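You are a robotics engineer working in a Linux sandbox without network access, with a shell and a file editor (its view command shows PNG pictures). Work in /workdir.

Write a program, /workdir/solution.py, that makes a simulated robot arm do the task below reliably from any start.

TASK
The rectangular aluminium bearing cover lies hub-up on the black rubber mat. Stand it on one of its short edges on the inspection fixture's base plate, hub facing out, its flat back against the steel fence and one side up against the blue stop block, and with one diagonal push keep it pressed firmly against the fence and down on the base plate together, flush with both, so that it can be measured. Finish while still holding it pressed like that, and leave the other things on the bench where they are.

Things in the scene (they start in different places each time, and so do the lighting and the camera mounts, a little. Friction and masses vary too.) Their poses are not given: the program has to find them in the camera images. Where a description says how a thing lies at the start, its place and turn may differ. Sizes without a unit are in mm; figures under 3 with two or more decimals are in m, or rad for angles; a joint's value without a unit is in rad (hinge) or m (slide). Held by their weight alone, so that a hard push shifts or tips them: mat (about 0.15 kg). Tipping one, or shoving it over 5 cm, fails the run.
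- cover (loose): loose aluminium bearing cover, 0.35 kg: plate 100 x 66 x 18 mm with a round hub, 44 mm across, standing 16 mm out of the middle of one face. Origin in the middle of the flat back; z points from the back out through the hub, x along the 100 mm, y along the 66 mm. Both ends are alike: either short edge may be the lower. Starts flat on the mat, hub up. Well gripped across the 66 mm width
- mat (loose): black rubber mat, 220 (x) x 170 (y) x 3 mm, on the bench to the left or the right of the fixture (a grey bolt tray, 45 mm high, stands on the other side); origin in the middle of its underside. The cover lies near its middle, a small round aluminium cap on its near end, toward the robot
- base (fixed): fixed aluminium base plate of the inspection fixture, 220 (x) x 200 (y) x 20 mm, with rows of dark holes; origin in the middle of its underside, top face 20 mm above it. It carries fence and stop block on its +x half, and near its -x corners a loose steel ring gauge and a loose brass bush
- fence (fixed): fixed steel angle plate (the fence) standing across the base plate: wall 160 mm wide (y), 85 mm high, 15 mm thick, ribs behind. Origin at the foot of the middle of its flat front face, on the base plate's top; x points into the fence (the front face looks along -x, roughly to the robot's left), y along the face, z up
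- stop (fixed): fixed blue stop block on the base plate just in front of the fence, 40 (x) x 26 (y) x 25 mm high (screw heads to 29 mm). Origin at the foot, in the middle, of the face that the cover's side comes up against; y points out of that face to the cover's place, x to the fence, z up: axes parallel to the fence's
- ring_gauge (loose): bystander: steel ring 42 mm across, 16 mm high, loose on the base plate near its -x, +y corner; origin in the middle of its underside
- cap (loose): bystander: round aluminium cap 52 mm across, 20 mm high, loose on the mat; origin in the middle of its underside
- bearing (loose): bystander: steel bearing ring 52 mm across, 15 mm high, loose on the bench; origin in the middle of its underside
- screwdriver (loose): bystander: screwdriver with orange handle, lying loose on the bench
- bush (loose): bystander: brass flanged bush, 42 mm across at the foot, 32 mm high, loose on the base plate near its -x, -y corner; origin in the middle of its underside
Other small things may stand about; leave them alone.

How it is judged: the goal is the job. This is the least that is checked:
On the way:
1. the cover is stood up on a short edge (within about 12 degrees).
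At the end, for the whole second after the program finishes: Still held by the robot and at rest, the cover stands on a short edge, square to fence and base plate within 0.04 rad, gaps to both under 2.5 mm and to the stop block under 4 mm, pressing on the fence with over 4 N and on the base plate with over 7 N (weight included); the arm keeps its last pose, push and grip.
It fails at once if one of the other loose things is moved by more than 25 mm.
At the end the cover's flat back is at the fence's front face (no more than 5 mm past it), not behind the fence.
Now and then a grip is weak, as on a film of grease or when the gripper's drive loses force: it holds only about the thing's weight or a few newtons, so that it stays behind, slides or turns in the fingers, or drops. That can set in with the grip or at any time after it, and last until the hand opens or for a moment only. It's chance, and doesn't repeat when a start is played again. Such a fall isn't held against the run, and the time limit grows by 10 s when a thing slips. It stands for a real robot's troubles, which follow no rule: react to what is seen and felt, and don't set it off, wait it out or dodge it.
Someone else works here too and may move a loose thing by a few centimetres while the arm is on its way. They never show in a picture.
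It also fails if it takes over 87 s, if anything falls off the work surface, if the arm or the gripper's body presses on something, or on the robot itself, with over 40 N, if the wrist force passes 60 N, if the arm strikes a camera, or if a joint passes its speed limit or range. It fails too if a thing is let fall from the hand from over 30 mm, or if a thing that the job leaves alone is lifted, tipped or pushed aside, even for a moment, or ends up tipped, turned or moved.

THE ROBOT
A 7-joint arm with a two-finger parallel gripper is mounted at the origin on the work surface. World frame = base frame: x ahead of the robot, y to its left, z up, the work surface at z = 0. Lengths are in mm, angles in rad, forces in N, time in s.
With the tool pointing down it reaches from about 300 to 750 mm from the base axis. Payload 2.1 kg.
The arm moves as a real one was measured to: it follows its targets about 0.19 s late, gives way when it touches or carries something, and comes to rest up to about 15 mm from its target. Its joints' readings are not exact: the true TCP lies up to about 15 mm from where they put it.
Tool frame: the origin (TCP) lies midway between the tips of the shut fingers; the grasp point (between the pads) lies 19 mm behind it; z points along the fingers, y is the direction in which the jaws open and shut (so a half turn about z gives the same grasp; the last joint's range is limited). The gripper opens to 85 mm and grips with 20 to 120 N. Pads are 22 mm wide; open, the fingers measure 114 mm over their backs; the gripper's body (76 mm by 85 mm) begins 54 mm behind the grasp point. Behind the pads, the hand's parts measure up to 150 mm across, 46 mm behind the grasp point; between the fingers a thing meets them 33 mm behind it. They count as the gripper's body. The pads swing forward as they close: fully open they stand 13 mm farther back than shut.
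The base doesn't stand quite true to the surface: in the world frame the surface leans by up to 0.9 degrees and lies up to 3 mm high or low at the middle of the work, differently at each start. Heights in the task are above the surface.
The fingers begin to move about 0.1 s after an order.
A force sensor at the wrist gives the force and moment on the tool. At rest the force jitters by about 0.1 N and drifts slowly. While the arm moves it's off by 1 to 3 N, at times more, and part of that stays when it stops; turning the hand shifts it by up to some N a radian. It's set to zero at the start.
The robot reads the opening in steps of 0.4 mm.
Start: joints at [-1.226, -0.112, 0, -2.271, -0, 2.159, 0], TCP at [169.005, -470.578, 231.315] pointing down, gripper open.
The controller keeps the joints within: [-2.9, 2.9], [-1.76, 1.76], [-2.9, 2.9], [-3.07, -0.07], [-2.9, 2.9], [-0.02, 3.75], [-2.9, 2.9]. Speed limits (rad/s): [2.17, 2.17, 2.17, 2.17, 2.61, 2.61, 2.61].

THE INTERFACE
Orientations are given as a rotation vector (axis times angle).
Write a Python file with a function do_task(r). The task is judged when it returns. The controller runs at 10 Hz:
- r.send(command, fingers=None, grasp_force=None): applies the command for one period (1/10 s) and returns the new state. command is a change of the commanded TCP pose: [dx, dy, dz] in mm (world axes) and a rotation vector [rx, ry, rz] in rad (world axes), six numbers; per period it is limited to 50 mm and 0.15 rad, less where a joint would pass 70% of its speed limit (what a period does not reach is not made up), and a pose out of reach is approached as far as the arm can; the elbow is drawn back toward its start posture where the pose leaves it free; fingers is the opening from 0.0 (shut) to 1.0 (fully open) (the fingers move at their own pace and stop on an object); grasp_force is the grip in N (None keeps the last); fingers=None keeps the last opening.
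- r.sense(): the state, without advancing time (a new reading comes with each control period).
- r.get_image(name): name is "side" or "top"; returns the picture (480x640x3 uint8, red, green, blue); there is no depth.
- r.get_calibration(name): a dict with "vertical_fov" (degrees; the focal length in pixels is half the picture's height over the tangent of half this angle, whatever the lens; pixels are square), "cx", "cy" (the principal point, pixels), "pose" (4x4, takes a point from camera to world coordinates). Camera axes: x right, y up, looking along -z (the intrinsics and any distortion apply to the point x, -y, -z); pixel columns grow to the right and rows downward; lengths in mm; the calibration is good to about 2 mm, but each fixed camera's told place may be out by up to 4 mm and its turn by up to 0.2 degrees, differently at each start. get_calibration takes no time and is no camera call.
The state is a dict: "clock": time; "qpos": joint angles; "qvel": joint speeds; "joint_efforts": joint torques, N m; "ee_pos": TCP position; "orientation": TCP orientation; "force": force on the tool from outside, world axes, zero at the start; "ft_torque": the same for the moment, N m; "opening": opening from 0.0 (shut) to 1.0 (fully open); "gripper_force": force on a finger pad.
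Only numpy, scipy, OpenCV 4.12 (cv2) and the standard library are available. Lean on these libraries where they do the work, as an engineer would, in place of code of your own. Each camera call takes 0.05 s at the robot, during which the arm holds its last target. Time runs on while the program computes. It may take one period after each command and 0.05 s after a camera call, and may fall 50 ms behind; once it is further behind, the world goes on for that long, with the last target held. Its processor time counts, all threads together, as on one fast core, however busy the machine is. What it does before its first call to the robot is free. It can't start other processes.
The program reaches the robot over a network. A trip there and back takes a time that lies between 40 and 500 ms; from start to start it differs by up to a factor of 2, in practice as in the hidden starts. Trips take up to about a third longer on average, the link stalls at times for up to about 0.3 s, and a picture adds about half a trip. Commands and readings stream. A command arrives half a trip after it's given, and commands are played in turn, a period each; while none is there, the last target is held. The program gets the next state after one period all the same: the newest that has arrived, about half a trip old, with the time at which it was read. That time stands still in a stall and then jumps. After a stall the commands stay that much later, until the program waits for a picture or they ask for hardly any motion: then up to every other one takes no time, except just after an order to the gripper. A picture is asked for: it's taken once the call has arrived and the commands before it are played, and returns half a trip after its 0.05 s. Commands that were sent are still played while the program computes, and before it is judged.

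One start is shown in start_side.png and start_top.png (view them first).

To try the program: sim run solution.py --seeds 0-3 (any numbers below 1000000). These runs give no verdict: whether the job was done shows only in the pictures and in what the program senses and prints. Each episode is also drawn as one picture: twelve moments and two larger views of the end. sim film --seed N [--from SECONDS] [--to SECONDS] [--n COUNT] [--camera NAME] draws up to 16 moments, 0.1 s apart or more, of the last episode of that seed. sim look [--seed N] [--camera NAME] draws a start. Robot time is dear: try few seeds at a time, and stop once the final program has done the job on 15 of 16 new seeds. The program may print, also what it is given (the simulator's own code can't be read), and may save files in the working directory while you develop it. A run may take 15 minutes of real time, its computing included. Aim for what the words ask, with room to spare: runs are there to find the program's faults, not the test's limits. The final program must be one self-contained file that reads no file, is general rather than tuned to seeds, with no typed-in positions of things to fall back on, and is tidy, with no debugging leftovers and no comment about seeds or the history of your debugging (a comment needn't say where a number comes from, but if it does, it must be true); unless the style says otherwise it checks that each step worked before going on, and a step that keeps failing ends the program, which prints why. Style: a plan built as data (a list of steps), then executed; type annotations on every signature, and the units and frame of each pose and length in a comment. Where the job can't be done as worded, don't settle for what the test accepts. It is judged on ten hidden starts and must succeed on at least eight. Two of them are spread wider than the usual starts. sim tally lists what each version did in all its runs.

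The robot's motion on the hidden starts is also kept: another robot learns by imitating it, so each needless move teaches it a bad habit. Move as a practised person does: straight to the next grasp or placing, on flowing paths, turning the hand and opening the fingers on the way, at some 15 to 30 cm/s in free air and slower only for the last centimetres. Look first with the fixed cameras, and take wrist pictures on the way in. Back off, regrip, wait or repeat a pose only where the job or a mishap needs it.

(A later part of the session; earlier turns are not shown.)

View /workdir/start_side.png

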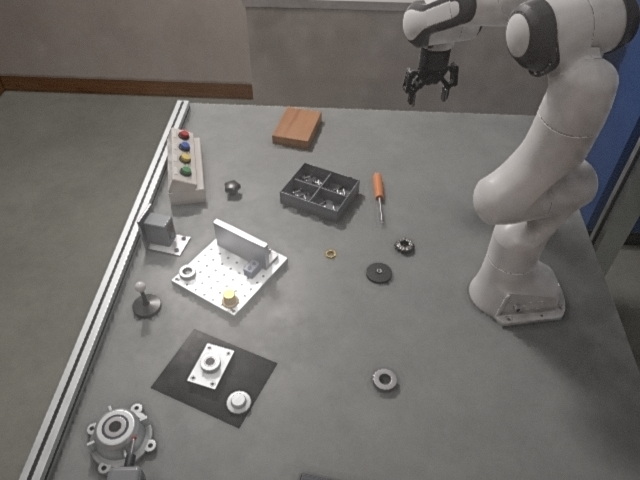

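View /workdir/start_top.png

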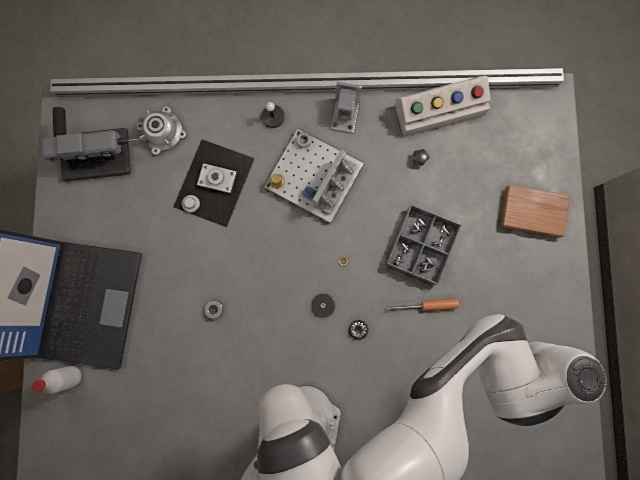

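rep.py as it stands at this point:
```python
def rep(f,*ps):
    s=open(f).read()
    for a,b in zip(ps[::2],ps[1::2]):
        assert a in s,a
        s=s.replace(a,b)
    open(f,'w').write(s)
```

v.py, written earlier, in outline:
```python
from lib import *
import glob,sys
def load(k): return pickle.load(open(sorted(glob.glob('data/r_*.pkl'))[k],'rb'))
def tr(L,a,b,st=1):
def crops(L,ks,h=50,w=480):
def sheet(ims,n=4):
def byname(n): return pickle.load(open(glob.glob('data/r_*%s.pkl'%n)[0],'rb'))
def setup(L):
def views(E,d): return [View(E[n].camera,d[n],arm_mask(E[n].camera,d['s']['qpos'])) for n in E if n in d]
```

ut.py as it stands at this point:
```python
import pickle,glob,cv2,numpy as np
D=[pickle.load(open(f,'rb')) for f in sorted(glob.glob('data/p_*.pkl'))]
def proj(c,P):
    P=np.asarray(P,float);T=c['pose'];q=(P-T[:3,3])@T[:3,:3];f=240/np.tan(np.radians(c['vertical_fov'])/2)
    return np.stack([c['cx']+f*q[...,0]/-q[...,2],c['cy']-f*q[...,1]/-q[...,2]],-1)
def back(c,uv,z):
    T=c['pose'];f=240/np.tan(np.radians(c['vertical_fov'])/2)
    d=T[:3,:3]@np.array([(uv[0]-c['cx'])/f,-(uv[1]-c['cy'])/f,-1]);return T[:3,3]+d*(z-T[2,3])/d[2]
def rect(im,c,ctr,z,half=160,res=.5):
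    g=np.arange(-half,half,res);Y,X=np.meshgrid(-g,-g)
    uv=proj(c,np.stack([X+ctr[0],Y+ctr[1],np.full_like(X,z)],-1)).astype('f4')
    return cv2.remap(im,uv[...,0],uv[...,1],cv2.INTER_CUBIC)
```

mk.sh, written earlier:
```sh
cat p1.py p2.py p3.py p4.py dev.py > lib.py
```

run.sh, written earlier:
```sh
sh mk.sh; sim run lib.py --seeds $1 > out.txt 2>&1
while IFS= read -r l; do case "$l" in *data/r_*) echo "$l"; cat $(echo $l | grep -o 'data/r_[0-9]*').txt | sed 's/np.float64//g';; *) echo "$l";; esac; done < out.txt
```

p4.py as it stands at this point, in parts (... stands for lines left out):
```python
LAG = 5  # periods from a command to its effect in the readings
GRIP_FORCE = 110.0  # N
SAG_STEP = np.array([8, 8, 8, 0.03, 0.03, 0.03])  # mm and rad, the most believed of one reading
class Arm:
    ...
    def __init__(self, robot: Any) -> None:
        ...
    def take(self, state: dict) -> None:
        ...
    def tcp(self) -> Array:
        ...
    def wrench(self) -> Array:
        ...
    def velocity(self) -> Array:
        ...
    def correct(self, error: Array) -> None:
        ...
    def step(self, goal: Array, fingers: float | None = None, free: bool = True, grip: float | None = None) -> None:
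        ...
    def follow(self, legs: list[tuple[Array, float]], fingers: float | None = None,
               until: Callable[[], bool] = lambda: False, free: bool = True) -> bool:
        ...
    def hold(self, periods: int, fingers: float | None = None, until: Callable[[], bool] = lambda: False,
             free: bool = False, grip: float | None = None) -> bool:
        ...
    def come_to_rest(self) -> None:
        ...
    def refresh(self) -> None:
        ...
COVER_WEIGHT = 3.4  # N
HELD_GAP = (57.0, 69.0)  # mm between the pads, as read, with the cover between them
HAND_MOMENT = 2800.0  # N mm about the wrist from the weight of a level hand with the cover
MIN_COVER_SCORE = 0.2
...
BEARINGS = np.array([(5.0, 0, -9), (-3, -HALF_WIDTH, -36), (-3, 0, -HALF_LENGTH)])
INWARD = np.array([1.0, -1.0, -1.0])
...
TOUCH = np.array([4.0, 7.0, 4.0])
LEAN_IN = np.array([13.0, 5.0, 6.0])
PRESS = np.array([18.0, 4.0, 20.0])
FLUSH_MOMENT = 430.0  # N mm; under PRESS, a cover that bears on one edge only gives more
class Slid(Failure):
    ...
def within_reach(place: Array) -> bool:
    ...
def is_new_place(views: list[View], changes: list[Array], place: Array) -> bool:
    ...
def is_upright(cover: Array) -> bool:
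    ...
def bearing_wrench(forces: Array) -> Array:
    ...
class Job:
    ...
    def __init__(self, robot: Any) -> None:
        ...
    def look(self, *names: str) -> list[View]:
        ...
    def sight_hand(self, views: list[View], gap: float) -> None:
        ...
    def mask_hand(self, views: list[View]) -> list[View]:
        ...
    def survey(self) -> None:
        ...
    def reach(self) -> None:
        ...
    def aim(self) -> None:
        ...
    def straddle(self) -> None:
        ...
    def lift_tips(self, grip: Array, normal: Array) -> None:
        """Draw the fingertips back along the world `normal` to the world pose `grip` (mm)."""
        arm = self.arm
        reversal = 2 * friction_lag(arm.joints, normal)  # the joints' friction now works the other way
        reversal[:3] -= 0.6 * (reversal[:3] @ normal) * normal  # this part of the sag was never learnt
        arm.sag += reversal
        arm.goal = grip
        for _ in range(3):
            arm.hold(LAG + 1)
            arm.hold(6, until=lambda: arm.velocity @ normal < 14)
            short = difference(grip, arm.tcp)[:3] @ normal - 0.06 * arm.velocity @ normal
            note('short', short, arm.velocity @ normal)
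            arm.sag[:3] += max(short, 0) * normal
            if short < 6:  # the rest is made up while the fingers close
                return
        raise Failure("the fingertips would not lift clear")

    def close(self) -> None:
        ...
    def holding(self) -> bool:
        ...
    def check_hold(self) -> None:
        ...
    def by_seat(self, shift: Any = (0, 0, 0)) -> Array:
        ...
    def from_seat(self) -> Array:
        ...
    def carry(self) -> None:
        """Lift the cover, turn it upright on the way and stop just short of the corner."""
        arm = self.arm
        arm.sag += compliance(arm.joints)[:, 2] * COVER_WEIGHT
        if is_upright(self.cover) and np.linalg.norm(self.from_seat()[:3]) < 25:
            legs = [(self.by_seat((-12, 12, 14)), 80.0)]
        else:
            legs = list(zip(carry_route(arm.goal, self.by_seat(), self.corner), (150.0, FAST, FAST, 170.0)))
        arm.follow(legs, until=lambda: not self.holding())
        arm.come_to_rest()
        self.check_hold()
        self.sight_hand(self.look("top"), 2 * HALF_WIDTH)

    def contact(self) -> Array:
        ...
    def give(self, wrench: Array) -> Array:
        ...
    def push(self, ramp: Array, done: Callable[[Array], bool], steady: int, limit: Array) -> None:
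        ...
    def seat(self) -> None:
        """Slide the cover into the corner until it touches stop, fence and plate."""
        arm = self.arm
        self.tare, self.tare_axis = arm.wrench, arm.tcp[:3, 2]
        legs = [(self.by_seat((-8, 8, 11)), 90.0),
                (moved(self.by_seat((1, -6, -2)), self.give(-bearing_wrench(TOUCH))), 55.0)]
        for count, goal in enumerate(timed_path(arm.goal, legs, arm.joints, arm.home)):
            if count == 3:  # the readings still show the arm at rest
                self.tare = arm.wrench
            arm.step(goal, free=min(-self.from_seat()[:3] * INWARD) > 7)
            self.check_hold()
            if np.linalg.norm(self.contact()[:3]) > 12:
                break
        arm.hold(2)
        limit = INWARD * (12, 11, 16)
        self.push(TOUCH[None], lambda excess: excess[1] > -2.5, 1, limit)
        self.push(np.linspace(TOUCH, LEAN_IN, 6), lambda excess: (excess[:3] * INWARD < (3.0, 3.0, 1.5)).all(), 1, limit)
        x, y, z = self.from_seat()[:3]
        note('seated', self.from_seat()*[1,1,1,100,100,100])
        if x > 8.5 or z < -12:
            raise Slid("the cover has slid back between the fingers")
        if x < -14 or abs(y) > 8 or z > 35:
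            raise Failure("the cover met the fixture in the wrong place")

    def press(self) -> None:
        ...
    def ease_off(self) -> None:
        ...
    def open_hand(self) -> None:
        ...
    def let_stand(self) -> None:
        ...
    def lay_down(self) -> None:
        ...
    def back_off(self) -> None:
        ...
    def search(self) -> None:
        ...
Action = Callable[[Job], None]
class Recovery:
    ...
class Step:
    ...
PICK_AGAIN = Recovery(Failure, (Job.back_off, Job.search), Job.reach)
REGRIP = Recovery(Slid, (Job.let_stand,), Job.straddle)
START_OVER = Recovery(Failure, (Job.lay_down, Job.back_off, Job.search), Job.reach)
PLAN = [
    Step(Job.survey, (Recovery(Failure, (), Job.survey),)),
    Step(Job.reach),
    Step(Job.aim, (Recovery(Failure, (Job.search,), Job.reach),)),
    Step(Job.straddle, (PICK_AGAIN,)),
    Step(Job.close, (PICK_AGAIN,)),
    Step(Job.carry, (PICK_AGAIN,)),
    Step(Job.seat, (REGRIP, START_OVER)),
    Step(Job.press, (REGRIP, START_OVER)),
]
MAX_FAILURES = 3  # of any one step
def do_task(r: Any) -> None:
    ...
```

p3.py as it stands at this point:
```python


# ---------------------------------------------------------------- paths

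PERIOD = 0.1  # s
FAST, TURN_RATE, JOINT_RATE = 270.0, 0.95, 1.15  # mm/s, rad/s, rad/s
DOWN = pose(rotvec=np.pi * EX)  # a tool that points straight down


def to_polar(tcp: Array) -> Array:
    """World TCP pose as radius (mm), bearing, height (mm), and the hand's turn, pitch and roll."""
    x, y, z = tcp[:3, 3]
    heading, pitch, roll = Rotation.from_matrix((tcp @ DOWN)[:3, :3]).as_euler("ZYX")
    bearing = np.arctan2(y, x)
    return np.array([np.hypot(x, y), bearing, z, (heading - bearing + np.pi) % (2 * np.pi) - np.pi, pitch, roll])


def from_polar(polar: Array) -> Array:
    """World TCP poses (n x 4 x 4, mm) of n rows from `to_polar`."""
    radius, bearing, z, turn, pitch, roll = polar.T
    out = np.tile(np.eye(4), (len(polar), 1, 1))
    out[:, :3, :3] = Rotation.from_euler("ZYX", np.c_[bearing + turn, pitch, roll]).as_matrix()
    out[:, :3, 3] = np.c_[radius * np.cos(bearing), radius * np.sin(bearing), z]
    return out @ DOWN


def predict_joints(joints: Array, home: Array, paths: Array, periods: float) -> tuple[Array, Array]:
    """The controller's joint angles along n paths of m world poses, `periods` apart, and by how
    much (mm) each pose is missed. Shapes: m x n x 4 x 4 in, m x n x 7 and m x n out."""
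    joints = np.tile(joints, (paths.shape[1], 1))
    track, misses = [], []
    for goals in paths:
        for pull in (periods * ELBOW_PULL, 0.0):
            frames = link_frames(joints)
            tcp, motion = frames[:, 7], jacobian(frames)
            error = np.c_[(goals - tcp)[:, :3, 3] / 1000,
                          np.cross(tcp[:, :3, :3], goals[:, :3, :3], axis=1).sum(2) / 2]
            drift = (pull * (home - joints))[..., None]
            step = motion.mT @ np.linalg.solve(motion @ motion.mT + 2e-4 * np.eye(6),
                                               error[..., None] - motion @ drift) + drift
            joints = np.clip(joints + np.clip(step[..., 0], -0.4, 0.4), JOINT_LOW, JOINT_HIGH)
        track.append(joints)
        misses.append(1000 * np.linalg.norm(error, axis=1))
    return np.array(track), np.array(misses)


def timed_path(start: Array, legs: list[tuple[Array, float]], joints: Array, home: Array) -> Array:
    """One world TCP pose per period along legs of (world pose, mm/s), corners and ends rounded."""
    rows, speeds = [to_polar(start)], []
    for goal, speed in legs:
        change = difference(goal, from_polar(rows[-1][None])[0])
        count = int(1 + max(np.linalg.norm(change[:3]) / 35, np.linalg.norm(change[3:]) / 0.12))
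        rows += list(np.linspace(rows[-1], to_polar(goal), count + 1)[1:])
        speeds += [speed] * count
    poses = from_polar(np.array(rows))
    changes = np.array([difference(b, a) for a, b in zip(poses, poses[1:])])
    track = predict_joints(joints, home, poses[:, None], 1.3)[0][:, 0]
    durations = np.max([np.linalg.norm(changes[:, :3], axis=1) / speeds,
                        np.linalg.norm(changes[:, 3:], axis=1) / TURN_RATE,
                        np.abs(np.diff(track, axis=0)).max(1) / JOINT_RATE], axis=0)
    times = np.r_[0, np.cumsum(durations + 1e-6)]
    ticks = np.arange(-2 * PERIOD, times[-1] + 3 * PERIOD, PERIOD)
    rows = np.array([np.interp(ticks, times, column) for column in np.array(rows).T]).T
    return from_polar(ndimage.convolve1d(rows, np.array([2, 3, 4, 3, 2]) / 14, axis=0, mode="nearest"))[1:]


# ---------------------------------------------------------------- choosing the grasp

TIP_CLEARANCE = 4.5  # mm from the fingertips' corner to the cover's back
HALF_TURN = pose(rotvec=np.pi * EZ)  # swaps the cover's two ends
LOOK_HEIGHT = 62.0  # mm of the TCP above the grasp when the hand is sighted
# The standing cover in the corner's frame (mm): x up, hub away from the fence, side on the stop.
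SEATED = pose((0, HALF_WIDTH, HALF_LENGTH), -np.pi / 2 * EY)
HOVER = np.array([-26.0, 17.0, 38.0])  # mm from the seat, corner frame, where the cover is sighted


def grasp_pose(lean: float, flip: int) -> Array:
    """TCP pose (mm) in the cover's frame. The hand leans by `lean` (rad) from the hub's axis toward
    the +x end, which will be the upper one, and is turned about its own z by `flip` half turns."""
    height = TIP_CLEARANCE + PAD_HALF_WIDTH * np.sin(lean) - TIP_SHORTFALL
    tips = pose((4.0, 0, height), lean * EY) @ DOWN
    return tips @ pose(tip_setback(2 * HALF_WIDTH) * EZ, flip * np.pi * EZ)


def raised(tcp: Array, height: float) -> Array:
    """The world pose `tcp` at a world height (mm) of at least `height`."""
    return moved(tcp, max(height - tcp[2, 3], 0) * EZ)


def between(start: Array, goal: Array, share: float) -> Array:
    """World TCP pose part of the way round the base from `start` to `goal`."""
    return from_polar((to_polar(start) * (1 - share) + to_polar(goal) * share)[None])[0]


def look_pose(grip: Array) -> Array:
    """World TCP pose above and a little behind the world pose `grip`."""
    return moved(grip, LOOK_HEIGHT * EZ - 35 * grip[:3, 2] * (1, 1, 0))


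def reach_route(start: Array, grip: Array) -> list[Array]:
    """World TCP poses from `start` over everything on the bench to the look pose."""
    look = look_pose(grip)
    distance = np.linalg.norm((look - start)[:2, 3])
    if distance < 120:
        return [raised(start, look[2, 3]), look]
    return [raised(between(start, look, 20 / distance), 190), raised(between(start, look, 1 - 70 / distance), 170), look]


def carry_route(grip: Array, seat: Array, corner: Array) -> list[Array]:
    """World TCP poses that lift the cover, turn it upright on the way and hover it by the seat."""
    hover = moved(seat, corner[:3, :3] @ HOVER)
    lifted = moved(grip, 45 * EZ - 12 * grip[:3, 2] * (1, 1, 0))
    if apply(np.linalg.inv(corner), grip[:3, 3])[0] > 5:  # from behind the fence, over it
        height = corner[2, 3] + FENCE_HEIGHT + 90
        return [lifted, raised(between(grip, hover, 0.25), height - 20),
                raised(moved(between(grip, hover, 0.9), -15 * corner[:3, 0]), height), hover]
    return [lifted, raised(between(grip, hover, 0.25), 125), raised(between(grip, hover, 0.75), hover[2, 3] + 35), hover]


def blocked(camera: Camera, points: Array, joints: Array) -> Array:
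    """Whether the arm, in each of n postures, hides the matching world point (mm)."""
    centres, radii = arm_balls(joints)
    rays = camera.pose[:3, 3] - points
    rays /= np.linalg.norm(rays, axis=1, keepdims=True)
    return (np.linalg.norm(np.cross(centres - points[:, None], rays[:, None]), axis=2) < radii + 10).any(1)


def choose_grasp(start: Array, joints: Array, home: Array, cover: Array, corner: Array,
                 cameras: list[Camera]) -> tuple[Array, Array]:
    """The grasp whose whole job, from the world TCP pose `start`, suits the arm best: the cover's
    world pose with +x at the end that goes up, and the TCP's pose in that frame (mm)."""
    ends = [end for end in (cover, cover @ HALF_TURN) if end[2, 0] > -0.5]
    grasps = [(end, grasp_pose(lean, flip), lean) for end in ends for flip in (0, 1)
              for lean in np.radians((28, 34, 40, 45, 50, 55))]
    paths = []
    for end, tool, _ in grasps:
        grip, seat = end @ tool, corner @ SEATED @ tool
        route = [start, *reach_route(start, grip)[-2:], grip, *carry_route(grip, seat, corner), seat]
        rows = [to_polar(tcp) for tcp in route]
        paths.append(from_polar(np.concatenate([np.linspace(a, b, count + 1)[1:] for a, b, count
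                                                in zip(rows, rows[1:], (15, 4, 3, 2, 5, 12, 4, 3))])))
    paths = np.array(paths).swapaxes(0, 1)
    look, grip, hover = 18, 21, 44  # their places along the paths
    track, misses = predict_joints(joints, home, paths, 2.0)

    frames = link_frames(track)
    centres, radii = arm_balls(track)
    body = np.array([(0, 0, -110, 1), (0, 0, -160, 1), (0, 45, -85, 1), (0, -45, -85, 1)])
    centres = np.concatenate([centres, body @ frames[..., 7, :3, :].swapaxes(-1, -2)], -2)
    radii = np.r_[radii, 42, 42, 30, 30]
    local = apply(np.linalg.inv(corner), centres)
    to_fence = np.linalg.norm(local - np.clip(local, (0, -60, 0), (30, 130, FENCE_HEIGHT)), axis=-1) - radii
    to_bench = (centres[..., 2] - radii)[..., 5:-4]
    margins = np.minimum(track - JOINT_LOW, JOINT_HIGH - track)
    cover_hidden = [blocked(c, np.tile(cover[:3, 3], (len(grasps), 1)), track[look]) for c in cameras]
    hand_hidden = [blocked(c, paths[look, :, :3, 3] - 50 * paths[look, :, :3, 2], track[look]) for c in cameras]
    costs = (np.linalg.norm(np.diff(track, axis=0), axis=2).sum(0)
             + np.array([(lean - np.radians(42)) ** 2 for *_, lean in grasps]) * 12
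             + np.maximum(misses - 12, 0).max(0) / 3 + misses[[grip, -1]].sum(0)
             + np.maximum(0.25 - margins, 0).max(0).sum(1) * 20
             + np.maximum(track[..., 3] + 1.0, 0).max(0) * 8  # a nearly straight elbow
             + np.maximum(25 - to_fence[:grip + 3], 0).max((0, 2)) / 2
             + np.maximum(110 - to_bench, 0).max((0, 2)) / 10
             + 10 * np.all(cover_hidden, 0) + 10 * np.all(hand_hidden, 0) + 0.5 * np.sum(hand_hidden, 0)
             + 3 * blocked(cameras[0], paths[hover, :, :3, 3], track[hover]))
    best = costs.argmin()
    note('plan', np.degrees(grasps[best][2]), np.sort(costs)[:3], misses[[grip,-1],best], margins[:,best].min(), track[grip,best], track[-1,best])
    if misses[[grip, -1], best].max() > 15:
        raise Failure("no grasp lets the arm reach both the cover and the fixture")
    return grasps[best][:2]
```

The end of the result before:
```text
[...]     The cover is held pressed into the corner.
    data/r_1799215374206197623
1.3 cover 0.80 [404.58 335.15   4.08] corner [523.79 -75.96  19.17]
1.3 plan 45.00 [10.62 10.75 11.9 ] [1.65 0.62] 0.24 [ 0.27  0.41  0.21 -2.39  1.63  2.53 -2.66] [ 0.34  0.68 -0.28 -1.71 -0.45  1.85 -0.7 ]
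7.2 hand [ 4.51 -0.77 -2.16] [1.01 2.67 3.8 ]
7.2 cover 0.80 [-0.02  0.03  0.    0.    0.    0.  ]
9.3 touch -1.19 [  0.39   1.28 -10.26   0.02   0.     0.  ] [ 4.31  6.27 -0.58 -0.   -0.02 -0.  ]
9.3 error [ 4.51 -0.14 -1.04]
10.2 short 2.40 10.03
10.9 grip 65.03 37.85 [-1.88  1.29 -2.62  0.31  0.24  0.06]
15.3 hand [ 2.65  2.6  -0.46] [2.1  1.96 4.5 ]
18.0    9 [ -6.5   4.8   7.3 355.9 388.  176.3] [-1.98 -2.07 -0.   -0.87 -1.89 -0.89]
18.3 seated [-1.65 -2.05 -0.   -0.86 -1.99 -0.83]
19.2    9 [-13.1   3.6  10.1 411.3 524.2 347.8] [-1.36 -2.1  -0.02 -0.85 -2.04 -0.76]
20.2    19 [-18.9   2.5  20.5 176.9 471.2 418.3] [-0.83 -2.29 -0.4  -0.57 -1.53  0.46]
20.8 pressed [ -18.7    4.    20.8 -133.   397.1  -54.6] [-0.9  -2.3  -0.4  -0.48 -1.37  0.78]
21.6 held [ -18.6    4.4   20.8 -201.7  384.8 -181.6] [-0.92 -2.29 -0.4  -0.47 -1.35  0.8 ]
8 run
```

```bash
cd /workdir; python3 - <<'E'
from rep import rep
rep('p4.py','''        legs = [(self.by_seat((-8, 8, 11)), 90.0),
                (moved(self.by_seat((1, -6, -2)), self.give(-bearing_wrench(TOUCH))), 55.0)]
''','''        lead = self.give(-bearing_wrench(TOUCH)) * np.repeat([1, 0.45], 3)  # turned less, being still free
        legs = [(self.by_seat((-8, 8, 11)), 90.0), (moved(self.by_seat((1, -6, -2)), lead), 55.0)]
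''','max(short, 0) * normal','1.6 * max(short, 0) * normal  # some of it is lost to stiction')
rep('p3.py','TIP_CLEARANCE = 4.5','TIP_CLEARANCE = 5.0')
E
sh mk.sh; sim tally; cat > clr.py <<'E'
from v import *
def bd(p,lo,hi): return np.linalg.norm(p-np.clip(p,lo,hi),axis=-1).min()
g=np.array(np.meshgrid(np.linspace(-50,50,11),np.linspace(-33,33,7),[0,18])).reshape(3,-1).T;cv=np.r_[g,circle(22,34)]
for k in range(-int(sys.argv[1]),0):
    L=load(k)
    if len(L['pics'])<3 or 'held' not in L['pics'][2]['job']:continue
    j=L['pics'][2]['job'];Pi=np.linalg.inv(j['plate']);c=apply(Pi,j['corner'][:3,3]);o=[];sp=[]
    for i,(g_,_,s) in enumerate(L['trace'][:L['pics'][2]['i']]):
        T=moved(link_frames(s['qpos']+JOINT_ZEROS)[-1],np.zeros(3));p=apply(Pi@T,np.concatenate(gripper_solids(min(85,s['opening']*85))))
        if s['opening']<.8:p=np.r_[p,apply(Pi@T@np.linalg.inv(j['held']),cv)]
        cs,r=arm_balls(s['qpos']);sp.append(np.linalg.norm(jacobian(link_frames(s['qpos']))[:3]@s['qvel']))
        o.append((bd(p,(c[0],-80,0),(c[0]+15,80,85)),bd(p,(-105,-92,0),(-58,-45,32)),bd(p,(-105,45,0),(-55,92,16)),bd(p,(c[0]-46,c[1]-26,0),(c[0],c[1],29)),(cs[:,2]-r)[10:].min()))
    print('fence,bush,ring,stop,armlow',np.min(o,0).round(),'vmax',round(max(sp),2))
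E
python3 clr.py 16
cat > t3.py <<'E'
from v import *
from ut import D
rng=np.random.default_rng(0);d=D[0];s=d['s'];cams=[Camera.told(d['c'+n]) for n in('top','side')];R=[]
for i in range(250):
    P=pose((rng.uniform(440,690),rng.uniform(-140,110),20),np.radians(rng.uniform(-132,-85))*EZ);C=P@pose((45,-38,0))
    while 1:
        p=np.array([rng.uniform(300,700),rng.choice([-1,1])*rng.uniform(130,440),3])
        if 240<np.linalg.norm(p-P[:3,3])<480 and 420<np.linalg.norm(p)<720:break
    cv=pose(p,rng.uniform(0,np.pi)*EZ)
    try:choose_grasp(pose(s['ee_pos'],s['orientation']),s['qpos'],s['qpos'],cv,C,cams);ok=1
    except Failure:ok=0
    t=LOG['txt'][-1];cost=float(t.split('[')[1].split()[0]);R.append(cost)
    if cost>22 or not ok:print(ok,P[:2,3].round(),np.degrees(np.arctan2(P[1,0],P[0,0])).round(),p[:2].round(),np.degrees(np.arctan2(cv[1,0],cv[0,0])).round(),t)
print(np.percentile(R,[50,80,90,95]))
E
python3 t3.py
```

```text
version 1, probe.py: 2 runs, on seeds 0-1; peak wrist force 0 N, highest fall 0 mm, largest shift of a thing to be left alone 0 mm
version 2, probe.py: 10 runs, on seeds 2-11; peak wrist force 0 N, highest fall 0 mm, largest shift of a thing to be left alone 0 mm
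version 3, probe2.py: 4 runs, on seeds 1,5,7-8; peak wrist force 2 N, highest fall 0 mm, largest shift of a thing to be left alone 0 mm
version 4, lib.py: 1 runs, on seeds 1; peak wrist force 23 N, highest fall 0 mm, largest shift of a thing to be left alone 0 mm
version 5, lib.py: 3 runs, on seeds 0-2; peak wrist force 30 N, highest fall 0 mm, largest shift of a thing to be left alone 0 mm
version 6, lib.py: 4 runs, on seeds 3-6; peak wrist force 31 N, highest fall 0 mm, largest shift of a thing to be left alone 0 mm
version 7, lib.py: 2 runs, on seeds 3-4; peak wrist force 28 N, highest fall 0 mm, largest shift of a thing to be left alone 0 mm
version 8, lib.py: 2 runs, on seeds 5-6; peak wrist force 28 N, highest fall 0 mm, largest shift of a thing to be left alone 0 mm
version 9, lib.py: 8 runs, on seeds 7-14; peak wrist force 26 N, highest fall 0 mm, largest shift of a thing to be left alone 0 mm
version 10, lib.py: 8 runs, on seeds 12-19; peak wrist force 26 N, highest fall 0 mm, largest shift of a thing to be left alone 0 mm
The program as it stands hasn't run.
fence,bush,ring,stop,armlow [ 32.  30.  40.   7. 131.] vmax 0.3
fence,bush,ring,stop,armlow [ 28.  58.  60.  16. 143.] vmax 0.32
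fence,bush,ring,stop,armlow [ 26.  62.  60.  14. 105.] vmax 0.33
fence,bush,ring,stop,armlow [ 27.  39.  41.   5. 129.] vmax 0.28
fence,bush,ring,stop,armlow [ 30.  37.  47.   4. 133.] vmax 0.29
fence,bush,ring,stop,armlow [ 25.  27.  53.   8. 105.] vmax 0.3
fence,bush,ring,stop,armlow [ 22.  64.  51.  17. 141.] vmax 0.28
fence,bush,ring,stop,armlow [ 30.  63.  59.  11. 125.] vmax 0.31
fence,bush,ring,stop,armlow [ 30.  38.  49.   5. 132.] vmax 0.28
fence,bush,ring,stop,armlow [ 23.  62.  49.  16. 141.] vmax 0.29
fence,bush,ring,stop,armlow [ 33.  25.  38.   8. 144.] vmax 0.28
fence,bush,ring,stop,armlow [ 31.  46.  49.  10. 113.] vmax 0.3
fence,bush,ring,stop,armlow [ 30.  34.  50.  10. 113.] vmax 0.28
fence,bush,ring,stop,armlow [ 28.  26.  46.   3. 106.] vmax 0.3
fence,bush,ring,stop,armlow [ 23.  40.  51.  10. 136.] vmax 0.29
1 [505. -78.] -96.0 [355. 276.] 59.0 plan 28.00 [22.84 24.5  24.64] [0.89 0.55] 0.26 [ 0.36  0.53  0.38 -2.07 -0.37  2.06 -0.03] [ 0.19  0.51  0.01 -2.13 -1.09  1.86  2.64]
1 [471. -25.] -95.0 [ 582. -284.] 144.0 plan 28.00 [24.37 30.71 51.58] [3.3  0.57] 0.47 [-0.23  0.6  -0.32 -2.18 -0.76  3.28  0.96] [ 0.2   0.48  0.12 -2.19 -1.03  1.79 -0.43]
1 [475. -39.] -105.0 [ 512. -397.] 128.0 plan 28.00 [23.5  23.61 39.33] [3.32 0.64] 0.49 [-0.39  0.61 -0.36 -2.17 -0.82  3.26  1.1 ] [ 0.17  0.54  0.11 -2.08 -0.92  1.71 -0.43]
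1 [661.  33.] -128.0 [ 513. -366.] 140.0 plan 50.00 [103.52 113.02 139.5 ] [1.18 1.42] 0.01 [-0.94  0.55  0.3  -2.18 -2.89  2.69 -0.34] [ 0.33  0.98 -0.22 -1.11 -0.27  1.55  2.46]
1 [461. 102.] -124.0 [344. 383.] 57.0 plan 28.00 [22.87 25.07 31.92] [0.92 0.58] 0.15 [ 0.57  0.69  0.34 -1.78 -0.28  1.93  0.05] [ 0.58  0.73 -0.14 -1.71 -0.4   1.46  2.75]
1 [644.  29.] -132.0 [ 605. -324.] 171.0 plan 55.00 [23.51 24.61 24.7 ] [2.8  0.98] 0.34 [-0.7   0.64  0.16 -2.01  2.5   2.66  0.26] [ 0.23  0.84 -0.09 -1.32 -0.31  1.66  2.56]
1 [681.  25.] -121.0 [ 515. -353.] 121.0 plan 55.00 [39.96 46.02 46.45] [2.56 2.36] 0.25 [-0.92  0.57  0.41 -2.26 -2.39  2.35  2.65] [ 0.15  0.91  0.03 -1.19 -0.47  1.66 -0.7 ]
[ 8.75 11.12 13.29 16.36]
```

```bash
cd /workdir; python3 - <<'E'
from rep import rep
rep('p3.py','HOVER = np.array([-26.0, 17.0, 38.0])','HOVER = np.array([-27.0, 23.0, 45.0])')
rep('p4.py','FAST, FAST, 170.0','FAST, FAST, 160.0','(-8, 8, 11)), 90.0','(-8, 9, 11)), 100.0')
E
cp dev.py dev0.py
cat > inj.py <<'E'
_ST={'done':False,'f':None,'n':0}
def wrap(i,fn):
    a=PLAN[i].action
    global_name=a.__name__
    old=getattr(Job,'look')
_step=Arm.step
def cur(): return [l for l in LOG['txt'] if '==' in l][-1].split()[-1]
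def step(self,goal,fingers=None,free=True,grip=None):
    if MODE=='drop' and not _ST['done'] and cur()=='carry':
        _ST['n']+=1
        if _ST['n']==2: fingers=.86
        if _ST['n']==8: fingers=0.;_ST['done']=True
    if MODE=='loose' and not _ST['done'] and cur()=='press': fingers=.775;_ST['done']=True
    return _step(self,goal,fingers,free,grip)
Arm.step=step
_cg=choose_grasp
def choose_grasp(start,j,h,cover,*a):
    if MODE=='drop' and not _ST.get('m'): _ST['m']=1;cover=cover@pose((20,28,0),(0,0,.3))
    return _cg(start,j,h,cover,*a)
_cr=carry_route
_take=Job.by_seat
def by_seat(self,shift=(0,0,0)):
    if MODE=='turn' and not _ST['done']: _ST['done']=True;self.held=pose((4,0,10),(0,-.5,0))@pose((-4,0,-10))@self.held
    return _take(self,shift)
Job.by_seat=by_seat
E
for m in "drop 16" "loose 17" "turn 14"; do set -- $m; (cat dev0.py; echo "MODE='$1'"; cat inj.py) > dev.py; sh run.sh $2 | cut -c1-150; done; cp dev0.py dev.py
```

```text
seed 16: ran (30.28 s, 0.67 s of it while the program computed)
  peaks (forces smoothed over 0.04 s; joint_speed as a share of its limit): {'wrist_N': 26.09, 'joint_speed': 0.44}
  printed:
    Trouble at 'carry': the cover has left the fingers; recovering.
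    The cover is held pressed into the corner.
    data/r_1799215475560091542
0.0 == survey
1.1 cover 0.72 [ 664.58 -185.91    5.41] corner [450.93   7.94  21.24]
1.1 == reach
1.2 plan 40.00 [6.62 6.74 7.24] [0.64 0.81] 0.26 [-0.71  0.84  0.32 -1.62  0.58  2.23  1.01] [ 0.36  0.54 -0.04 -1.93 -0.61  1.77  2.64]
4.3 == aim
5.3 hand [ 0.33 -2.75  1.18] [1.33 3.87 3.41]
5.4 cover 0.69 [ 10.96 -32.23   0.13   0.    -0.    -0.31]
5.4 == straddle
7.2 touch 2.93 [-3.93  3.15 -7.06  0.    0.02 -0.01] [ 8.05 -0.32  3.75  0.01 -0.02 -0.02]
7.2 error [ 0.9  -5.28 -1.51]
8.2 short 0.64 2.15
8.2 == close
8.8 grip 62.67 125.18 [-0.66  1.75  1.34 -0.28  0.66 -1.02]
8.8 == carry
10.3 FAIL the cover has left the fingers
10.3 == back_off
10.8 == search
12.2 search 0.60 [ 663.65 -189.02    3.92] [-0.  0.  1.]
12.2 == reach
12.2 plan 45.00 [5.38 5.52 5.6 ] [0.75 0.82] 0.27 [-0.82  0.83  0.39 -1.71  0.79  2.4   1.01] [ 0.29  0.48 -0.   -1.99 -0.6   1.85  2.63]
13.4 == aim
14.4 hand [ 0.55 -5.99 -0.24] [1.32 3.58 3.18]
14.4 cover 0.69 [-0.01  0.86 -0.    0.   -0.   -0.01]
14.4 == straddle
16.3 touch 3.18 [-4.12  0.34 -6.42  0.01  0.    0.01] [10.12 -0.6   4.72  0.01 -0.03 -0.01]
16.3 error [ 1.14 -8.46 -3.13]
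17.1 short -0.94 3.52
17.1 == close
17.9 grip 62.67 123.16 [-0.38  2.59  1.62  0.31  1.14  0.64]
17.9 == carry
21.7 hand [-1.66 -4.8  -2.11] [1.54 1.54 4.44]
21.7 == seat
24.4    9 [  -8.4    4.8    5.2 -172.6  131.1 -380.2] [ 1.22 -1.54 -4.93  0.83 -0.95  1.31]
24.5 seated [ 1.31 -1.54 -4.9   0.89 -1.02  1.34]
24.5 == press
25.4    9 [ -15.4    4.6   10.  -358.8   72.5 -180.1] [ 1.69 -1.78 -4.97  1.29 -0.85  0.62]
26.4    19 [ -19.3    5.9   18.6 -333.2   35.5 -326.9] [ 1.82 -1.84 -5.32  0.78 -0.41  0.65]
27.4    29 [ -19.9    6.7   19.  -271.7  -91.4 -419.4] [ 1.77 -1.77 -5.57  0.11  0.11  0.68]
27.8 pressed [ -19.9    6.9   18.7 -231.2 -127.5 -351. ] [ 1.76 -1.74 -5.64 -0.15  0.31  0.66]
28.6 held [ -19.5    6.7   18.2 -164.8 -132.7 -290.4] [ 1.72 -1.68 -5.61 -0.17  0.33  0.65]
seed 16 drawn, picture: /workdir/pics/film_45_16.png
1 run
seed 17: ran (32.98 s, 0.38 s of it while the program computed)
  peaks (forces smoothed over 0.04 s; joint_speed as a share of its limit): {'wrist_N': 26.67, 'joint_speed': 0.44}
  printed:
    Trouble at 'press': the fingers slid along the cover; recovering.
    The cover is held pressed into the corner.
    data/r_1799215514360536098
0.0 == survey
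1.2 cover 0.80 [400.91 347.89   6.12] corner [484.29 -21.95  20.78]
1.2 == reach
1.2 plan 45.00 [7.94 7.94 8.2 ] [1.29 0.81] 0.38 [-0.02  0.68  0.47 -1.99  0.5   2.17  0.74] [ 0.37  0.54 -0.15 -1.92 -0.57  1.89  2.52]
6.2 == aim
7.5 hand [-1.04 -0.36 -3.35] [1.3  2.01 3.4 ]
7.5 cover 0.79 [-0.19 -0.1  -0.    0.    0.   -0.  ]
7.5 == straddle
9.4 touch -0.66 [ -2.04  -2.22 -10.26   0.    -0.     0.  ] [ 3.11  6.28  0.07  0.02 -0.01 -0.  ]
9.4 error [-1.01 -0.13 -2.74]
10.2 short 3.89 13.26
10.2 == close
10.9 grip 63.06 124.21 [ 1.44  2.28 -0.65  1.51  0.07 -0.97]
10.9 == carry
15.0 hand [-1.37  2.51 -1.62] [1.75 1.63 4.58]
15.0 == seat
17.9    9 [ -8.2   5.2   6.1  11.9 392.5 205.4] [-6.66 -1.42 -2.54  0.92 -0.15  1.39]
18.1 seated [-5.77 -1.39 -2.51  0.97 -0.11  1.32]
18.1 == press
18.7 FAIL the fingers slid along the cover
18.7 == let_stand
20.4 == straddle
21.8 touch 2.24 [ 0.86 -8.33  2.48 -0.02 -0.01  0.01] [-0.98 -0.76  4.2  -0.    0.01 -0.01]
21.8 error [-2.46  1.07 -0.28]
22.7 short 0.27 6.79
22.7 == close
23.4 grip 62.67 124.35 [ 2.8  -0.92  1.02 -1.75 -1.35  0.27]
23.4 == carry
24.8 hand [-1.18  1.76 -0.23] [1.6  1.63 4.47]
24.8 == seat
27.3    9 [  -6.1    7.5    6.9  235.9  188.7 -246.3] [ 0.39 -0.79 -0.48 -0.75 -0.81 -0.76]
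27.6 seated [ 0.71 -0.72 -0.42 -0.66 -0.84 -0.88]
27.6 == press
28.5    9 [ -15.6    5.4    9.4 -222.1   83.4 -419.2] [ 1.02 -0.77 -0.41 -0.5  -0.86 -1.08]
29.3    19 [ -19.8    5.8   17.1 -314.1   63.3 -470.2] [ 1.09 -0.88 -0.59 -0.5  -0.86 -1.09]
30.4    29 [ -20.3    5.2   19.  -253.5  138.9 -337. ] [ 1.14 -0.9  -0.63 -0.51 -0.83 -1.13]
30.4 pressed [ -20.3    5.2   19.  -253.5  138.9 -337. ] [ 1.14 -0.9  -0.63 -0.51 -0.83 -1.13]
31.3 held [ -20.3    5.4   19.7 -256.8  126.3 -306.3] [ 1.18 -0.9  -0.64 -0.51 -0.83 -1.15]
seed 17 drawn, picture: /workdir/pics/film_46_17.png
1 run
seed 14: ran (48.17 s, 0.64 s of it while the program computed)
  peaks (forces smoothed over 0.04 s; joint_speed as a share of its limit): {'wrist_N': 25.45, 'joint_speed': 0.45}
  printed:
    Trouble at 'seat': the cover met the fixture in the wrong place; recovering.
    The cover is held pressed into the corner.
    data/r_1799215559763571696
0.0 == survey
1.0 cover 0.79 [512.08 191.83   2.47] corner [479.03 -95.84  20.14]
1.0 == reach
1.1 plan 34.00 [8.05 8.08 8.37] [0.84 0.89] 0.35 [-0.04  0.77  0.31 -1.66  0.11  1.91  0.53] [ 0.36  0.52 -0.18 -2.07 -0.91  1.96  2.55]
5.2 == aim
6.1 hand [-0.53  0.89 -0.83] [1.61 2.94 3.73]
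6.1 cover 0.75 [-0.08  0.01 -0.   -0.   -0.    0.  ]
6.1 == straddle
8.0 touch -1.36 [  0.45  -0.82 -11.73   0.     0.    -0.  ] [ 1.41  4.52  0.79  0.02 -0.01  0.  ]
8.0 error [-0.72  1.68  0.43]
8.8 short 2.02 7.77
8.8 == close
9.4 grip 62.67 124.83 [ 1.21  1.52 -0.71  0.5  -0.12 -1.63]
9.4 == carry
13.9 hand [-1.62 -0.57  0.01] [1.63 1.71 4.48]
13.9 == seat
16.6 seated [-19.46  -0.17  -2.49   0.94   2.22   2.42]
16.6 FAIL the cover met the fixture in the wrong place
16.6 == lay_down
24.8 == back_off
26.9 == search
28.0 search 0.70 [506.75 180.1    0.96] [-0.01  0.    1.  ]
28.0 == reach
28.1 plan 28.00 [ 7.01  8.33 11.08] [0.51 0.82] 0.33 [ 0.16  0.64  0.06 -1.82  0.27  2.06  0.45] [ 0.47  0.59 -0.25 -2.03 -0.9   1.9   2.57]
29.3 == aim
30.3 hand [0.11 1.5  1.78] [1.7  2.74 3.54]
30.3 cover 0.69 [-0.1  -0.06 -0.   -0.    0.    0.  ]
30.3 == straddle
32.1 touch 3.12 [-0.13 -1.61 -7.6  -0.    0.01  0.  ] [ 1.06  5.76  3.08  0.03 -0.   -0.  ]
32.1 error [ 0.31 -0.09 -1.11]
33.0 short -0.49 11.02
33.0 == close
33.7 grip 62.67 123.17 [ 2.01 -0.59  2.77  1.08  0.02  0.57]
33.7 == carry
37.8 hand [-2.25 -0.95 -1.14] [1.44 1.45 4.6 ]
37.8 == seat
40.5    9 [ -6.5   7.3   2.9 223.3   6.8 190.8] [ 3.76 -1.58 -2.85  0.91 -0.    0.04]
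41.2 seated [ 4.12 -1.64 -3.4   1.04 -0.06  0.55]
41.2 == press
42.1    9 [-14.5   5.2  11.  -51.3  52.1 174.4] [ 4.4  -1.71 -3.59  1.09 -0.28  1.16]
43.1    19 [ -18.3    5.6   17.9 -322.5  145.8 -576.3] [ 4.48 -1.71 -3.78  1.05 -0.44  1.72]
44.2    29 [ -19.1    5.4   18.1 -196.2  144.8 -704.9] [ 4.43 -1.59 -3.88  0.66 -0.39  2.01]
45.1    39 [ -19.2    5.5   19.2 -164.7   79.5 -451.4] [ 4.45 -1.48 -4.15  0.07  0.03  1.64]
45.8 pressed [ -18.4    4.8   19.9 -127.6   83.2  -81.2] [ 4.47 -1.29 -4.37 -0.62  0.31  1.47]
46.6 held [-18.2   4.8  19.7 -85.   81.6   5.2] [ 4.47 -1.25 -4.34 -0.67  0.19  1.44]
seed 14 drawn, picture: /workdir/pics/film_47_14.png
1 run
```

```bash
cd /workdir; cat >> v.py <<'E'
def seattr(L,a,b,k=2):
    d=L['pics'][k];j=d['job'];C=j['corner'][:3,:3];s0=L['trace'][d['i']+2][2];seat=j['corner']@SEATED@j['held']
    for g,c,s in L['trace']:
        if a<=s['clock']<=b:
            R=link_frames(s['qpos']+JOINT_ZEROS)[-1];F=s['force']-s0['force'];M=(s['ft_torque']-s0['ft_torque'])*1000-np.cross(280*R[:3,2],F)+2800*np.cross(R[:3,2]-pose(rotvec=s0['orientation'])[:3,2],EZ)
            print('%.1f'%s['clock'],(F@C).round(1),(M@C).round(),((difference(R,seat).reshape(2,3)@C)*[[1],[100]]).ravel().round(1),'goal',(difference(g,seat)[:3]@C).round(),round(s['opening']*85,1),round(s['gripper_force']))
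E
python3 -c "
from v import *
seattr(byname('514360536098'),15.6,20.2)"
```

```text
15.7 [-0.4  0.1  0.2] [-97. -38. -25.] [-30.6  15.9  47.7  -2.9   3.2  -0.7] goal [-10.  10.  15.] 62.3 121
15.7 [-0.5  0.1  0.7] [-78.  33. -13.] [-29.3  16.1  46.9  -2.8   2.9  -0.9] goal [-7.  6. 10.] 62.3 121
15.9 [-0.6  0.5  0.3] [-138. -116.  -69.] [-24.9  15.4  43.   -2.7   1.6  -1.5] goal [-4.  2.  6.] 62.3 121
16.0 [-0.6  0.9 -0.1] [-256. -164. -163.] [-21.1  13.9  38.4  -2.6   0.7  -1.8] goal [-2. -2.  3.] 62.3 121
16.1 [ 0.2  0.3 -0.5] [-123.  -85.  -49.] [-16.3  11.8  30.9  -2.4   0.1  -1.9] goal [ 1. -6. -0.] 62.3 121
16.1 [ 0.1  0.2 -0. ] [-110.   28.  -31.] [-12.9  10.   25.7  -2.3  -0.3  -2. ] goal [  3. -10.  -3.] 62.3 121
16.3 [-1.7  0.2 -0.4] [-47. 173.  72.] [-8.6  6.2 16.2 -2.1 -0.5 -1.9] goal [  5. -14.  -6.] 62.3 121
16.4 [-2.2  0.1  0.6] [-33. 204.  80.] [-8.5  3.4 11.6 -1.9 -0.5 -1.5] goal [  7. -17.  -9.] 62.3 121
16.5 [-2.8  2.   0.5] [-101.   33.  -12.] [-8.4  2.4  9.1 -1.4 -0.6 -1.1] goal [  9. -19. -10.] 62.3 121
16.6 [-3.5  1.8  0.9] [ 94.  62. 194.] [-8.   2.   6.6 -0.9 -0.6 -0.7] goal [  9. -21. -11.] 62.3 121
16.7 [-4.   3.2  1.6] [ 12. 253. 101.] [-7.6  1.6  3.5 -0.5 -0.4 -0.2] goal [ 10. -21. -12.] 62.3 121
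16.8 [-4.3  4.1  1.6] [ 78. 295. 175.] [-7.1  1.4  0.6 -0.1 -0.2  0.3] goal [ 10. -21. -12.] 62.3 121
16.9 [-5.3  4.9  4.5] [-53. 354. 135.] [-6.4  1.1 -1.1  0.3 -0.2  0.8] goal [ 10. -21. -12.] 62.3 120
16.9 [-5.3  5.8  4.5] [-125.  343.   18.] [-6.5  1.1 -1.   0.4 -0.2  1. ] goal [ 10. -22. -12.] 62.3 121
17.0 [-5.5  6.1  4.7] [-125.  313.   57.] [-6.4  0.9 -1.   0.6 -0.2  1.2] goal [  9. -22. -12.] 62.3 121
17.2 [-5.6  6.2  4.8] [-103.  340.   72.] [-6.2  0.9 -1.   0.7 -0.   1.3] goal [ 13. -22. -13.] 62.3 121
17.2 [-5.7  6.1  4.7] [-102.  319.   73.] [-6.2  0.9 -0.9  0.8  0.   1.4] goal [ 16. -22. -13.] 62.3 121
17.3 [-5.6  5.9  4.9] [-74. 354.  82.] [-6.2  0.9 -0.9  0.8  0.   1.4] goal [ 20. -21. -14.] 62.3 121
17.4 [-5.3  6.2  4.9] [-94. 368.  61.] [-6.1  0.8 -1.   0.8 -0.   1.4] goal [ 24. -21. -14.] 62.3 121
17.6 [-5.6  6.5  4.9] [-105.  289.   60.] [-6.2  0.8 -1.   0.9 -0.1  1.5] goal [ 27. -21. -14.] 62.3 121
17.6 [-6.7  5.7  5.4] [-22. 331. 154.] [-5.9  0.8 -0.9  0.9 -0.1  1.5] goal [ 27. -21. -14.] 62.3 121
17.8 [-8.9  5.5  6.3] [-116.  345.  153.] [-5.2  0.8 -0.9  0.9 -0.2  1.4] goal [ 27. -21. -14.] 62.3 121
17.9 [-9.2  4.9  6.6] [-62. 491. 248.] [-4.9  0.8 -0.9  0.9 -0.2  1.4] goal [ 27. -21. -14.] 62.3 121
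18.0 [-11.2   4.5   7.1] [-122.  456.  268.] [-4.2  0.8 -0.9  1.  -0.1  1.3] goal [ 27. -21. -14.] 62.3 121
18.1 [-11.7   3.9   7.3] [-73. 538. 378.] [-4.   0.8 -0.9  1.  -0.1  1.3] goal [ 27. -21. -14.] 62.3 121
18.2 [-11.4   4.4   7.2] [-164.  585.  281.] [-4.   0.8 -0.9  1.  -0.1  1.3] goal [ 27. -21. -14.] 62.3 121
18.3 [-11.6   4.3   7. ] [-153.  513.  290.] [-4.   0.8 -0.9  1.  -0.1  1.3] goal [ 29. -22. -17.] 62.3 121
18.4 [-11.5   4.4   7.1] [-180.  554.  254.] [-4.   0.8 -0.9  1.  -0.   1.4] goal [ 31. -22. -20.] 62.3 121
18.4 [-11.5   4.5   7.3] [-219.  608.  224.] [-3.9  0.8 -0.9  1.  -0.   1.4] goal [ 32. -23. -23.] 62.3 121
18.6 [-11.8   4.2   7. ] [-157.  533.  287.] [-3.9  0.8 -0.9  1.  -0.   1.4] goal [ 34. -24. -26.] 62.3 121
18.7 [-4.7  6.6  5.3] [-68. 105.  68.] [ 2.   0.5 -1.8  0.9 -0.8  1.1] goal [ 36. -25. -29.] 65.8 3
18.8 [-10.2   6.6   7.2] [-286. -108. -170.] [ 4.2  0.5 -1.9  0.9 -0.9  1. ] goal [ 35. -24. -28.] 65.8 7
18.9 [-11.2   6.3   8.3] [-201.  -60. -122.] [ 4.3  0.5 -1.9  0.9 -0.9  1. ] goal [ 32. -22. -26.] 65.8 8
19.0 [-11.8   6.4   9.6] [-188.  -77. -105.] [ 4.3  0.5 -1.9  0.9 -0.9  1. ] goal [ 26. -18. -22.] 65.8 8
19.1 [-12.7   6.5  11.5] [-239. -131. -169.] [ 4.4  0.5 -2.   0.9 -0.9  1. ] goal [ 19. -13. -17.] 65.8 9
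19.1 [-13.1   6.3  12.4] [-197. -133. -156.] [ 4.4  0.5 -2.   0.9 -0.9  1. ] goal [ 11.  -8. -11.] 65.8 9
19.3 [-13.3   6.   13.5] [-202. -107. -154.] [ 4.4  0.5 -2.   0.9 -0.9  1. ] goal [ 5. -5. -7.] 65.8 9
19.4 [-12.4   5.9  12.8] [-188.  -89. -149.] [ 4.3  0.5 -2.   0.9 -0.9  1. ] goal [ 2. -3. -5.] 65.8 9
19.5 [-9.5  5.6  9.2] [-261. -138. -194.] [ 4.2  0.6 -2.   1.  -0.9  1.1] goal [ 0. -2. -4.] 65.8 7
19.6 [-6.4  4.8  5.6] [-253.    2. -151.] [ 4.1  0.7 -1.8  1.  -0.9  1.1] goal [ 0. -2. -3.] 65.8 5
19.7 [-3.6  3.3  2.6] [-133.  -20.  -98.] [ 3.8  0.7 -1.7  1.  -0.9  1.1] goal [ 0. -2. -3.] 65.8 3
19.8 [-1.7  2.2  0.7] [-63. -62. -65.] [ 3.7  0.8 -1.6  1.1 -0.9  1.2] goal [ 0. -2. -3.] 65.8 2
19.8 [-1.   1.5  1.3] [-85. -38. -58.] [ 3.6  0.8 -1.5  1.1 -0.9  1.2] goal [ 0. -2. -3.] 65.8 1
19.9 [0.3 1.  2.1] [-122.  -28.  -23.] [ 3.4  1.1 -1.2  1.2 -1.   1.2] goal [ 0. -2. -3.] 65.8 0
20.1 [0.4 0.5 1.4] [-110.   17.   -6.] [ 2.3  1.5 -0.6  1.4 -1.   1.4] goal [ 0. -2. -3.] 65.8 1
20.2 [0.5 0.4 1.4] [-132.   40.  -13.] [ 1.9  1.5 -0.4  1.4 -1.   1.5] goal [ 0. -2. -3.] 65.8 1
```

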